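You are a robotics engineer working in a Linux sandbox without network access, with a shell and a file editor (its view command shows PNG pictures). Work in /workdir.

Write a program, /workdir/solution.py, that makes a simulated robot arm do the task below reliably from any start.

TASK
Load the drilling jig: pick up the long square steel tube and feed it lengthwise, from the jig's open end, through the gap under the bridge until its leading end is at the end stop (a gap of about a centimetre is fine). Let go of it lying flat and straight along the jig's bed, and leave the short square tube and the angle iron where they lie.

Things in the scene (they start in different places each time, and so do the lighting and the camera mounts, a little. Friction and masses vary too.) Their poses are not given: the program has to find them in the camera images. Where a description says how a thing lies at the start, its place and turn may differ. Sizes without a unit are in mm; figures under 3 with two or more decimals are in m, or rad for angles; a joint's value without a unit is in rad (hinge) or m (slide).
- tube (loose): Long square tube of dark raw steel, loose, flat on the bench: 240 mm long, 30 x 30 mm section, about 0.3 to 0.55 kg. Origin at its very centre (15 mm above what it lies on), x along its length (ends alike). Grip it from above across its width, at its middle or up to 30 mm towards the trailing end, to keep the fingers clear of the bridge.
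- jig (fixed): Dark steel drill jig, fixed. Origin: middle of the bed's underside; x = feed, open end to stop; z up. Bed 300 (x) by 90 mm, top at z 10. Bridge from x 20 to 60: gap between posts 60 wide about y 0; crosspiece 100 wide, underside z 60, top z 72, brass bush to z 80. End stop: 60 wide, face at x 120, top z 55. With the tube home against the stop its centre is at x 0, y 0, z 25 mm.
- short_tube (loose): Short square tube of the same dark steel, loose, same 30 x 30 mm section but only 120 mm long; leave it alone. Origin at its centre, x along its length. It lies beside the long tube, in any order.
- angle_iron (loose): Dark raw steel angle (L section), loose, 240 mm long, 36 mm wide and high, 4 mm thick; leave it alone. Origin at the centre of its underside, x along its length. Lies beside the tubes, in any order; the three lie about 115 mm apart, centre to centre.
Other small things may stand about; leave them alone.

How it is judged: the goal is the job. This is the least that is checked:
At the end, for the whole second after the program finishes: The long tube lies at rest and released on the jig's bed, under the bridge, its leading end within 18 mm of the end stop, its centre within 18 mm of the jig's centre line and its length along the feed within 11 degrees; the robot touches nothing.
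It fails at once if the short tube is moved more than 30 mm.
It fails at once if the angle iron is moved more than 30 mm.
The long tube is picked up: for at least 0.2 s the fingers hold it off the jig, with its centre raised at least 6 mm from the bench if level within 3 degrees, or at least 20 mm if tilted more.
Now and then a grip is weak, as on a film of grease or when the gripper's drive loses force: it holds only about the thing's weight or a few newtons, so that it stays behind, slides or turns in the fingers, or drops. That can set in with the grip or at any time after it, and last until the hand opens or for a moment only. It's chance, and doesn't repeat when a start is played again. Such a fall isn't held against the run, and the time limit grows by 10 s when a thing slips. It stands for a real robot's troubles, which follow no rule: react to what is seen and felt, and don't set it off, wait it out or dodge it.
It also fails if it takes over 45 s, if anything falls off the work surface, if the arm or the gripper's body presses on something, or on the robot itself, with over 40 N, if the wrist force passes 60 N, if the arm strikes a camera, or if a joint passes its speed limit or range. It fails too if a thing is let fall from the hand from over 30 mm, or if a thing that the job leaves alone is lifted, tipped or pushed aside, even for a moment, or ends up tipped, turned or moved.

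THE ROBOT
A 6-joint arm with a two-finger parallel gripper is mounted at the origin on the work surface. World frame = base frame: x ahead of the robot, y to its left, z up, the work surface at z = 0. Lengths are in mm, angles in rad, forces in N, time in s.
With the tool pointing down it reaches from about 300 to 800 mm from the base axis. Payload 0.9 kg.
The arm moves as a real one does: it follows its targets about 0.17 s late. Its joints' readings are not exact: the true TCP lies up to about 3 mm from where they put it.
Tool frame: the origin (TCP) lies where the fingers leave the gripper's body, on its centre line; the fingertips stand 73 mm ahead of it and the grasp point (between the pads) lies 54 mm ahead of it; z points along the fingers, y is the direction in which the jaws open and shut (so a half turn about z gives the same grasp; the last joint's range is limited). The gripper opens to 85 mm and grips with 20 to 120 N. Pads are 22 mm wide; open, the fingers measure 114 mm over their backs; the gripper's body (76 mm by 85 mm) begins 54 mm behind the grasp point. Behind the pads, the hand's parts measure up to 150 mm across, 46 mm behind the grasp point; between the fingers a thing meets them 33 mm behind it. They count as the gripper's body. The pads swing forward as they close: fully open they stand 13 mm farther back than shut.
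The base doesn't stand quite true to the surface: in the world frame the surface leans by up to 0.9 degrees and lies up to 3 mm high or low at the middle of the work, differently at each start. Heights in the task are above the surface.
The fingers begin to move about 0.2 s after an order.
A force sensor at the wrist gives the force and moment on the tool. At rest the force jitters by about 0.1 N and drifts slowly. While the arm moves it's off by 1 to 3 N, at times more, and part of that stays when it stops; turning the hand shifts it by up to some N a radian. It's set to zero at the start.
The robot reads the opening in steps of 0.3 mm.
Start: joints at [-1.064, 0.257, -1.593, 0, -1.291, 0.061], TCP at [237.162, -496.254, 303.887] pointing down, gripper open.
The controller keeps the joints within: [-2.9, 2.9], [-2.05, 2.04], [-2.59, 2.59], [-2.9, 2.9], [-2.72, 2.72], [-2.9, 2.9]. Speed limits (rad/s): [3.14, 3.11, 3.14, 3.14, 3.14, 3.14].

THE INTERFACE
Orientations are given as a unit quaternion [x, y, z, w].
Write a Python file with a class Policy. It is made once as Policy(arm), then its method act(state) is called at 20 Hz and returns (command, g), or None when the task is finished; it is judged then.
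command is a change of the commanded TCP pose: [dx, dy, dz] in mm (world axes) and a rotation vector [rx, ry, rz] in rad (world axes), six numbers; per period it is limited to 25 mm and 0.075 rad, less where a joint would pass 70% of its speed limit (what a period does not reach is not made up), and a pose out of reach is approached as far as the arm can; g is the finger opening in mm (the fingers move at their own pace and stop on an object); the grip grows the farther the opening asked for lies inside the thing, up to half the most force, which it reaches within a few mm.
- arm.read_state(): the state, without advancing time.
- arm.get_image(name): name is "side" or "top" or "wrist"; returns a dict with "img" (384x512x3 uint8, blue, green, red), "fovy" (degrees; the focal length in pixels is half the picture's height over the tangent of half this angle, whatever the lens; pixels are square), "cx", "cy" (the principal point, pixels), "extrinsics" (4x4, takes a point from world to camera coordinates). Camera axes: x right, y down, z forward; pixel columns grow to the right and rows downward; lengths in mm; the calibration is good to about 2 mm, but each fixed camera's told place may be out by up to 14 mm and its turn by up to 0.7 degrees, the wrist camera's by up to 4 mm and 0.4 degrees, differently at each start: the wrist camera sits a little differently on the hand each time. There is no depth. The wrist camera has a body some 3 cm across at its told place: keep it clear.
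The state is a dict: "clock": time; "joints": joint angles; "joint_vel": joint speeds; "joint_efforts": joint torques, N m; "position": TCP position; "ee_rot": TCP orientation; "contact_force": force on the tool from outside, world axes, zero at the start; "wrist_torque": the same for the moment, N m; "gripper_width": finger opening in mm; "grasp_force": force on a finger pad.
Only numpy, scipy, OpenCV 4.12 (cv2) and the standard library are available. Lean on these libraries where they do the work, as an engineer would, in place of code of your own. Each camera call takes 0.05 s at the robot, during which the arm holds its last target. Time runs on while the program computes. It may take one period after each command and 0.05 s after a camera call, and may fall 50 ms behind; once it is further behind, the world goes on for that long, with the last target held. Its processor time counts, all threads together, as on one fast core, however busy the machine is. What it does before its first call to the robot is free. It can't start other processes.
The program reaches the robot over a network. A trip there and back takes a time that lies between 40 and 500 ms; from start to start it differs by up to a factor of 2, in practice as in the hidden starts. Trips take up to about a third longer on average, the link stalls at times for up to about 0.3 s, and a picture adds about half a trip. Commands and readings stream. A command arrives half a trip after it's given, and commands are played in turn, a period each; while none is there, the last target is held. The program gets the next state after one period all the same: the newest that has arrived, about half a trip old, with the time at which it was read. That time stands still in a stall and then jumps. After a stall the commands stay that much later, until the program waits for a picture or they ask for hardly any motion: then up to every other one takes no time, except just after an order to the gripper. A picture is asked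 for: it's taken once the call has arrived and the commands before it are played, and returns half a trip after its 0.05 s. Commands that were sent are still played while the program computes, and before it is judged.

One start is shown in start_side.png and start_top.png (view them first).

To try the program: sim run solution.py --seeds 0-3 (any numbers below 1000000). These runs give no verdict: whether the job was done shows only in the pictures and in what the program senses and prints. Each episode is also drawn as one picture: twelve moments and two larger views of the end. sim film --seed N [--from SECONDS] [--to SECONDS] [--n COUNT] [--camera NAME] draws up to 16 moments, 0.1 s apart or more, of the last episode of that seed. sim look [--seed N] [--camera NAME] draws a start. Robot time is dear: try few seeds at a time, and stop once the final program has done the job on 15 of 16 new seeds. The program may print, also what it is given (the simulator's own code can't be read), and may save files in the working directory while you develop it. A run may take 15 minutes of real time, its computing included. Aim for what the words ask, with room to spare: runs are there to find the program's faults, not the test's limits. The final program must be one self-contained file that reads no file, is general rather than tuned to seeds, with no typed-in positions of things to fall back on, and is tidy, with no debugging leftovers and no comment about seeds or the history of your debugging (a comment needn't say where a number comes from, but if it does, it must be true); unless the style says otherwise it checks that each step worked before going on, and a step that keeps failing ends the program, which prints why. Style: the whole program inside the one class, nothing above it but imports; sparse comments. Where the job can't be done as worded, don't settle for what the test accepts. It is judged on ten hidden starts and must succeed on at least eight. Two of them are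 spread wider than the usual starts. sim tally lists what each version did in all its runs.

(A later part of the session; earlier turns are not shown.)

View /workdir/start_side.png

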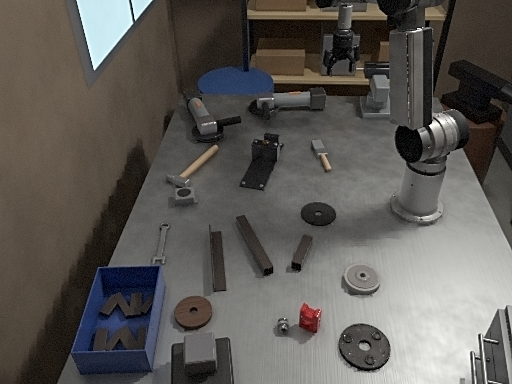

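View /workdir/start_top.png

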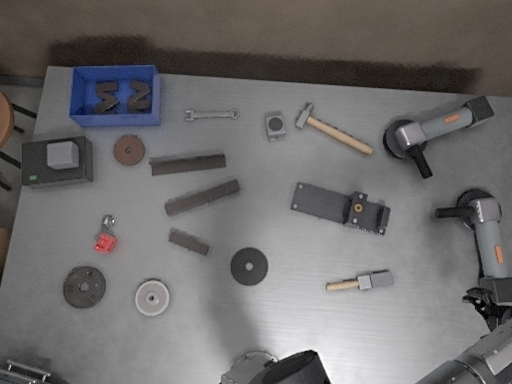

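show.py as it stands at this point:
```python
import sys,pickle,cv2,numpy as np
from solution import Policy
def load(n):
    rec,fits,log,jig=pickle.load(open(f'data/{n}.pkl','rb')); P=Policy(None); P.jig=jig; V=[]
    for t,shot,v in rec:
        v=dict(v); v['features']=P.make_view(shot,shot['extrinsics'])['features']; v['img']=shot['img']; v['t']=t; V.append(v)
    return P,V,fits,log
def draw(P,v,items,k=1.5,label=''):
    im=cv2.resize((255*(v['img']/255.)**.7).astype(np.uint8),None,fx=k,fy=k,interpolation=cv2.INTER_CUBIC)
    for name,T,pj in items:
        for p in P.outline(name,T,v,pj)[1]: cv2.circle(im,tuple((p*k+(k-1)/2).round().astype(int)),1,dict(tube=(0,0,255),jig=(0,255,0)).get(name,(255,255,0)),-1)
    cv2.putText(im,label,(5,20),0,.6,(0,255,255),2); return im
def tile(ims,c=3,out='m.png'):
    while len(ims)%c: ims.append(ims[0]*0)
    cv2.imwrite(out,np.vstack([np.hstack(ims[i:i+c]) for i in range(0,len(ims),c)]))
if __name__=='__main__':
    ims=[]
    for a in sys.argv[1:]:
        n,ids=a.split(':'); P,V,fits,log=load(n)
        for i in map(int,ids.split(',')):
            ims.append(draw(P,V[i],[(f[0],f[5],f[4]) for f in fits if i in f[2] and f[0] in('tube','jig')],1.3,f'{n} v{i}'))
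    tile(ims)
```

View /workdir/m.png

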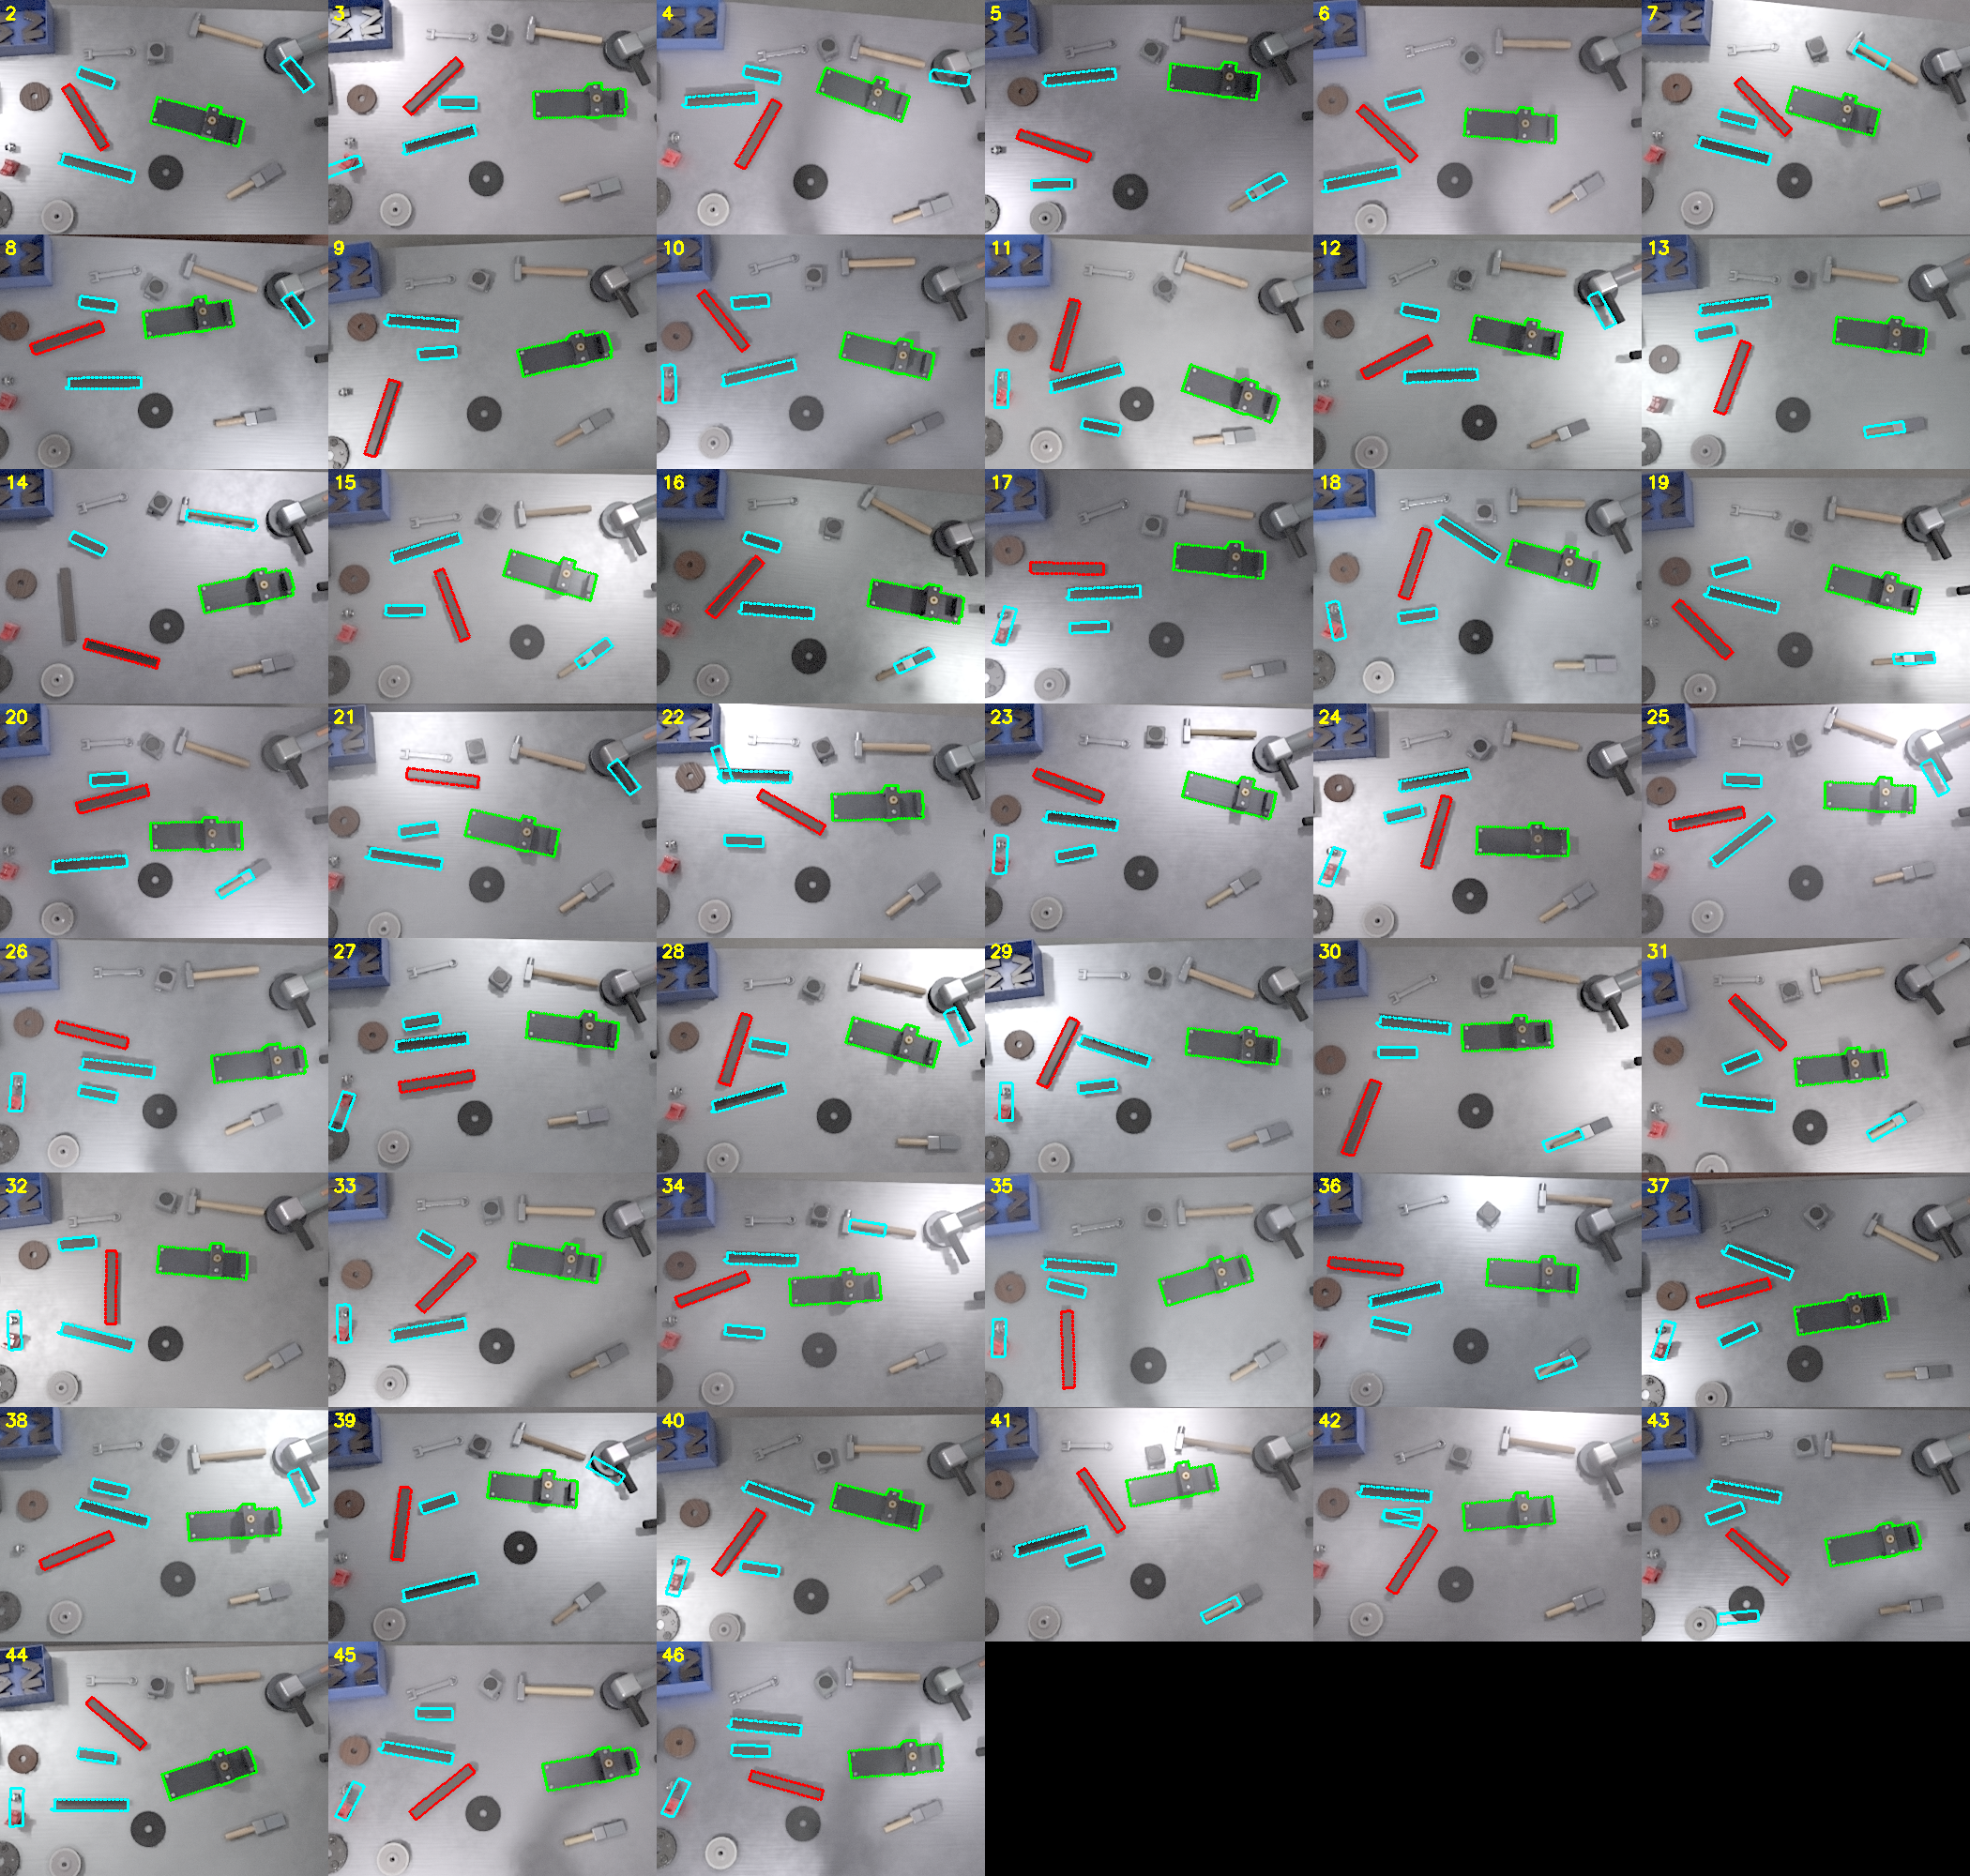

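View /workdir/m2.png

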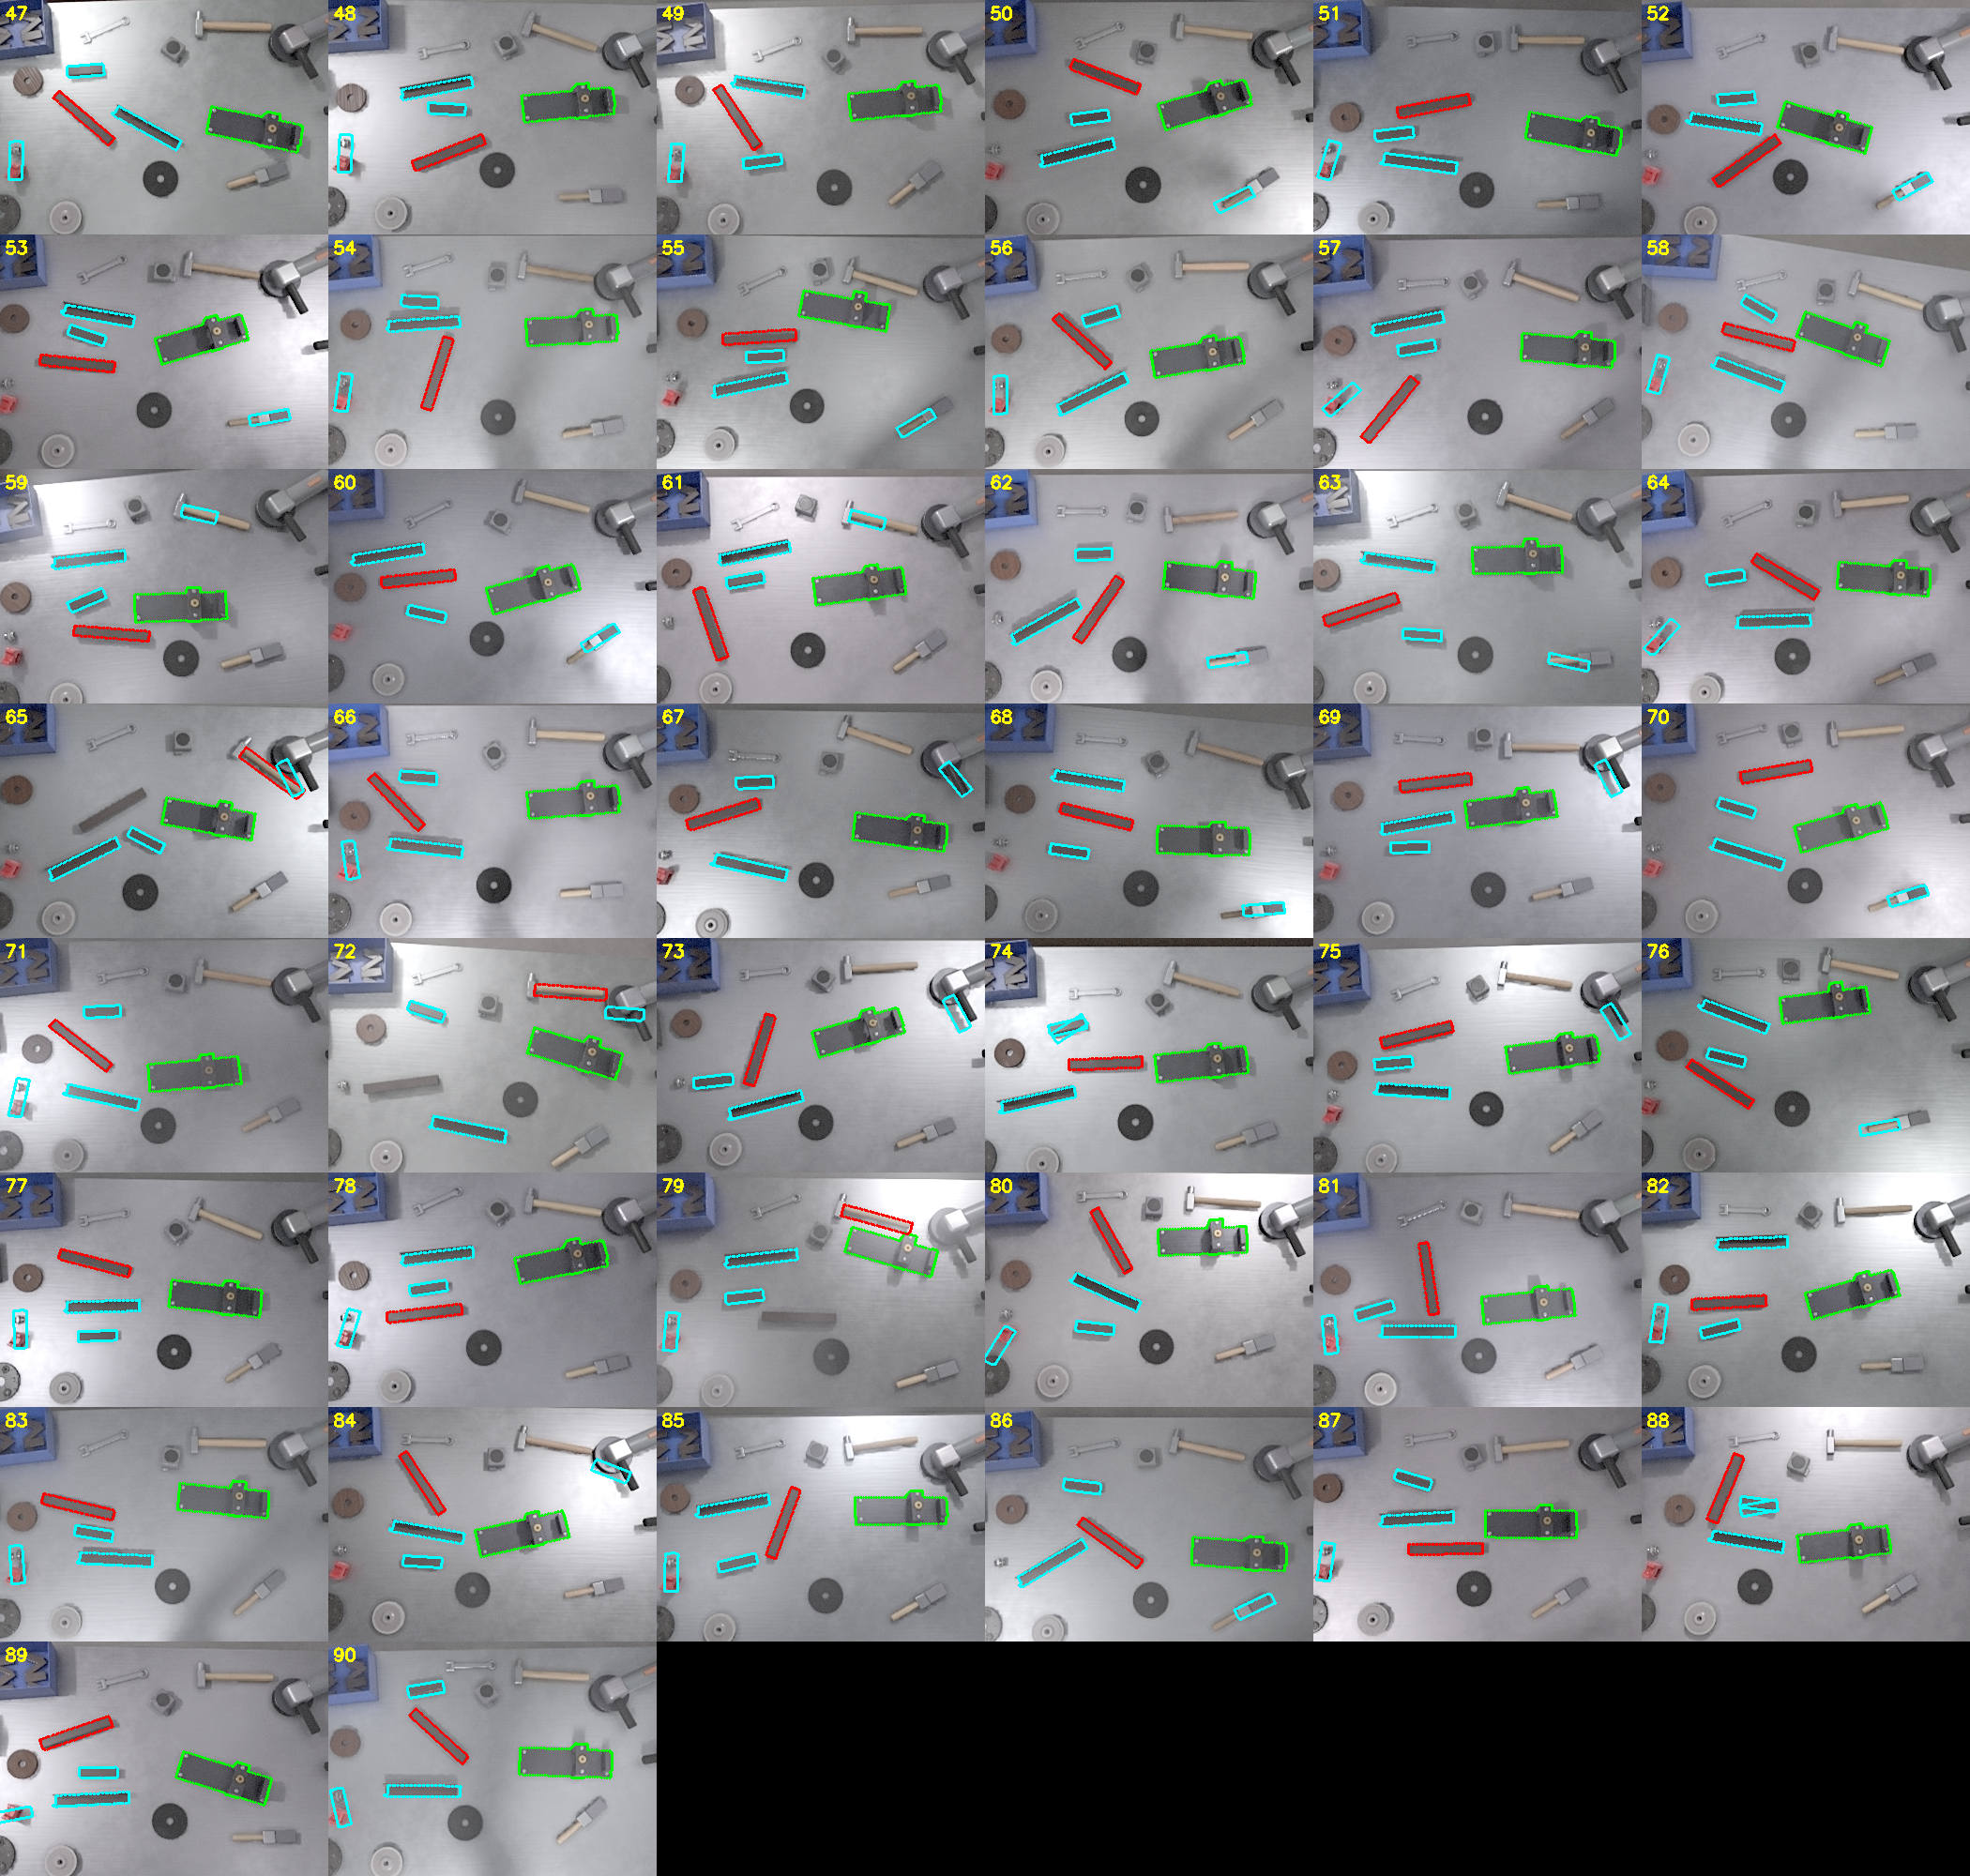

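```bash
cd /workdir; export OPENBLAS_NUM_THREADS=1; cat > t7.py <<'E'
from show import *
P=Policy(None); base=pickle.load(open('data/p0_top.pkl','rb')); A=[];H=[]
for s in range(2,91):
    d=dict(base); d['img']=cv2.imread(f'pics/look_{s}.png'); top=P.make_view(d,d['extrinsics'])
    b,=P.find_rectangles(top,(500,0),560,15,[(240,34)])
    for k,x in enumerate(b[:3]):
        l,m,r=(np.median(P.sample(top,x,np.linspace((-100,y,0),(100,y,0),20)),0) for y in (32,0,-32))
        (H if x[1,3]<0 else A).append((s,k,m[0]*2/(l[0]+r[0]),m[1]-(l[1]+r[1])/2))
A=np.array(A);H=np.array(H); np.set_printoptions(suppress=True,precision=2)
print(np.percentile(A[A[:,1]<2][:,2:],[0,5,50,95,100],axis=0)); print(H[H[:,2]<.95]); print(A[(A[:,1]==2)&(A[:,2]<.9)])
E
python3 t7.py
```

```text
[[0.25 0.  ]
 [0.33 0.1 ]
 [0.56 0.22]
 [0.67 0.32]
 [0.75 0.35]]
[[ 5.    2.    0.61 -0.05]
 [ 7.    2.    0.55  0.38]
 [11.    2.    0.77  0.  ]
 [14.    1.    0.43  0.55]
 [16.    2.    0.67 -0.02]
 [17.    2.    0.74 -0.02]
 [18.    2.    0.81 -0.01]
 [21.    2.    0.89  0.59]
 [23.    2.    0.52 -0.05]
 [28.    2.    0.43  0.47]
 [33.    2.    0.74 -0.04]
 [34.    2.    0.67  0.42]
 [35.    2.    0.94 -0.  ]
 [38.    2.    0.64  0.42]
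 [39.    2.    0.73 -0.01]
 [43.    2.    0.78 -0.03]
 [49.    2.    0.72 -0.02]
 [50.    2.    0.74 -0.03]
 [53.    2.    0.72 -0.02]
 [54.    2.    0.71 -0.  ]
 [61.    2.    0.54  0.4 ]
 [64.    2.    0.74 -0.02]
 [65.    1.    0.52  0.32]
 [69.    2.    0.84  0.34]
 [70.    2.    0.69 -0.  ]
 [72.    1.    0.59  0.09]
 [78.    2.    0.63 -0.03]
 [79.    1.    0.63  0.03]
 [80.    2.    0.72 -0.07]
 [84.    2.    0.7  -0.03]
 [85.    2.    0.64 -0.03]
 [86.    2.    0.78 -0.03]
 [87.    2.    0.73 -0.05]
 [90.    2.    0.75 -0.01]]
[[ 2.    2.    0.59  0.18]
 [ 3.    2.    0.55  0.14]
 [ 8.    2.    0.56  0.22]
 [ 9.    2.    0.62  0.37]
 [10.    2.    0.69  0.25]
 [12.    2.    0.66  0.12]
 [13.    2.    0.53  0.06]
 [14.    2.    0.6   0.24]
 [15.    2.    0.68  0.06]
 [19.    2.    0.67  0.19]
 [22.    2.    0.28  0.15]
 [24.    2.    0.5   0.12]
 [26.    2.    0.63  0.17]
 [27.    2.    0.63  0.25]
 [29.    2.    0.46  0.22]
 [30.    2.    0.59  0.11]
 [31.    2.    0.54  0.21]
 [32.    2.    0.61  0.18]
 [36.    2.    0.83 -0.05]
 [40.    2.    0.57  0.12]
 [41.    2.    0.38  0.24]
 [44.    2.    0.66  0.12]
 [47.    2.    0.61  0.11]
 [48.    2.    0.56  0.12]
 [51.    2.    0.61  0.22]
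 [55.    2.    0.66  0.2 ]
 [56.    2.    0.63  0.19]
 [60.    2.    0.64  0.17]
 [63.    2.    0.87 -0.1 ]
 [65.    2.    0.56  0.25]
 [66.    2.    0.64  0.25]
 [67.    2.    0.46  0.21]
 [71.    2.    0.54  0.04]
 [72.    2.    0.72  0.15]
 [73.    2.    0.53  0.18]
 [75.    2.    0.61  0.25]
 [76.    2.    0.57  0.28]
 [79.    2.    0.81  0.13]
 [81.    2.    0.71  0.2 ]
 [82.    2.    0.69  0.19]
 [83.    2.    0.73  0.08]
 [88.    2.    0.38  0.2 ]
 [89.    2.    0.52  0.18]]
```

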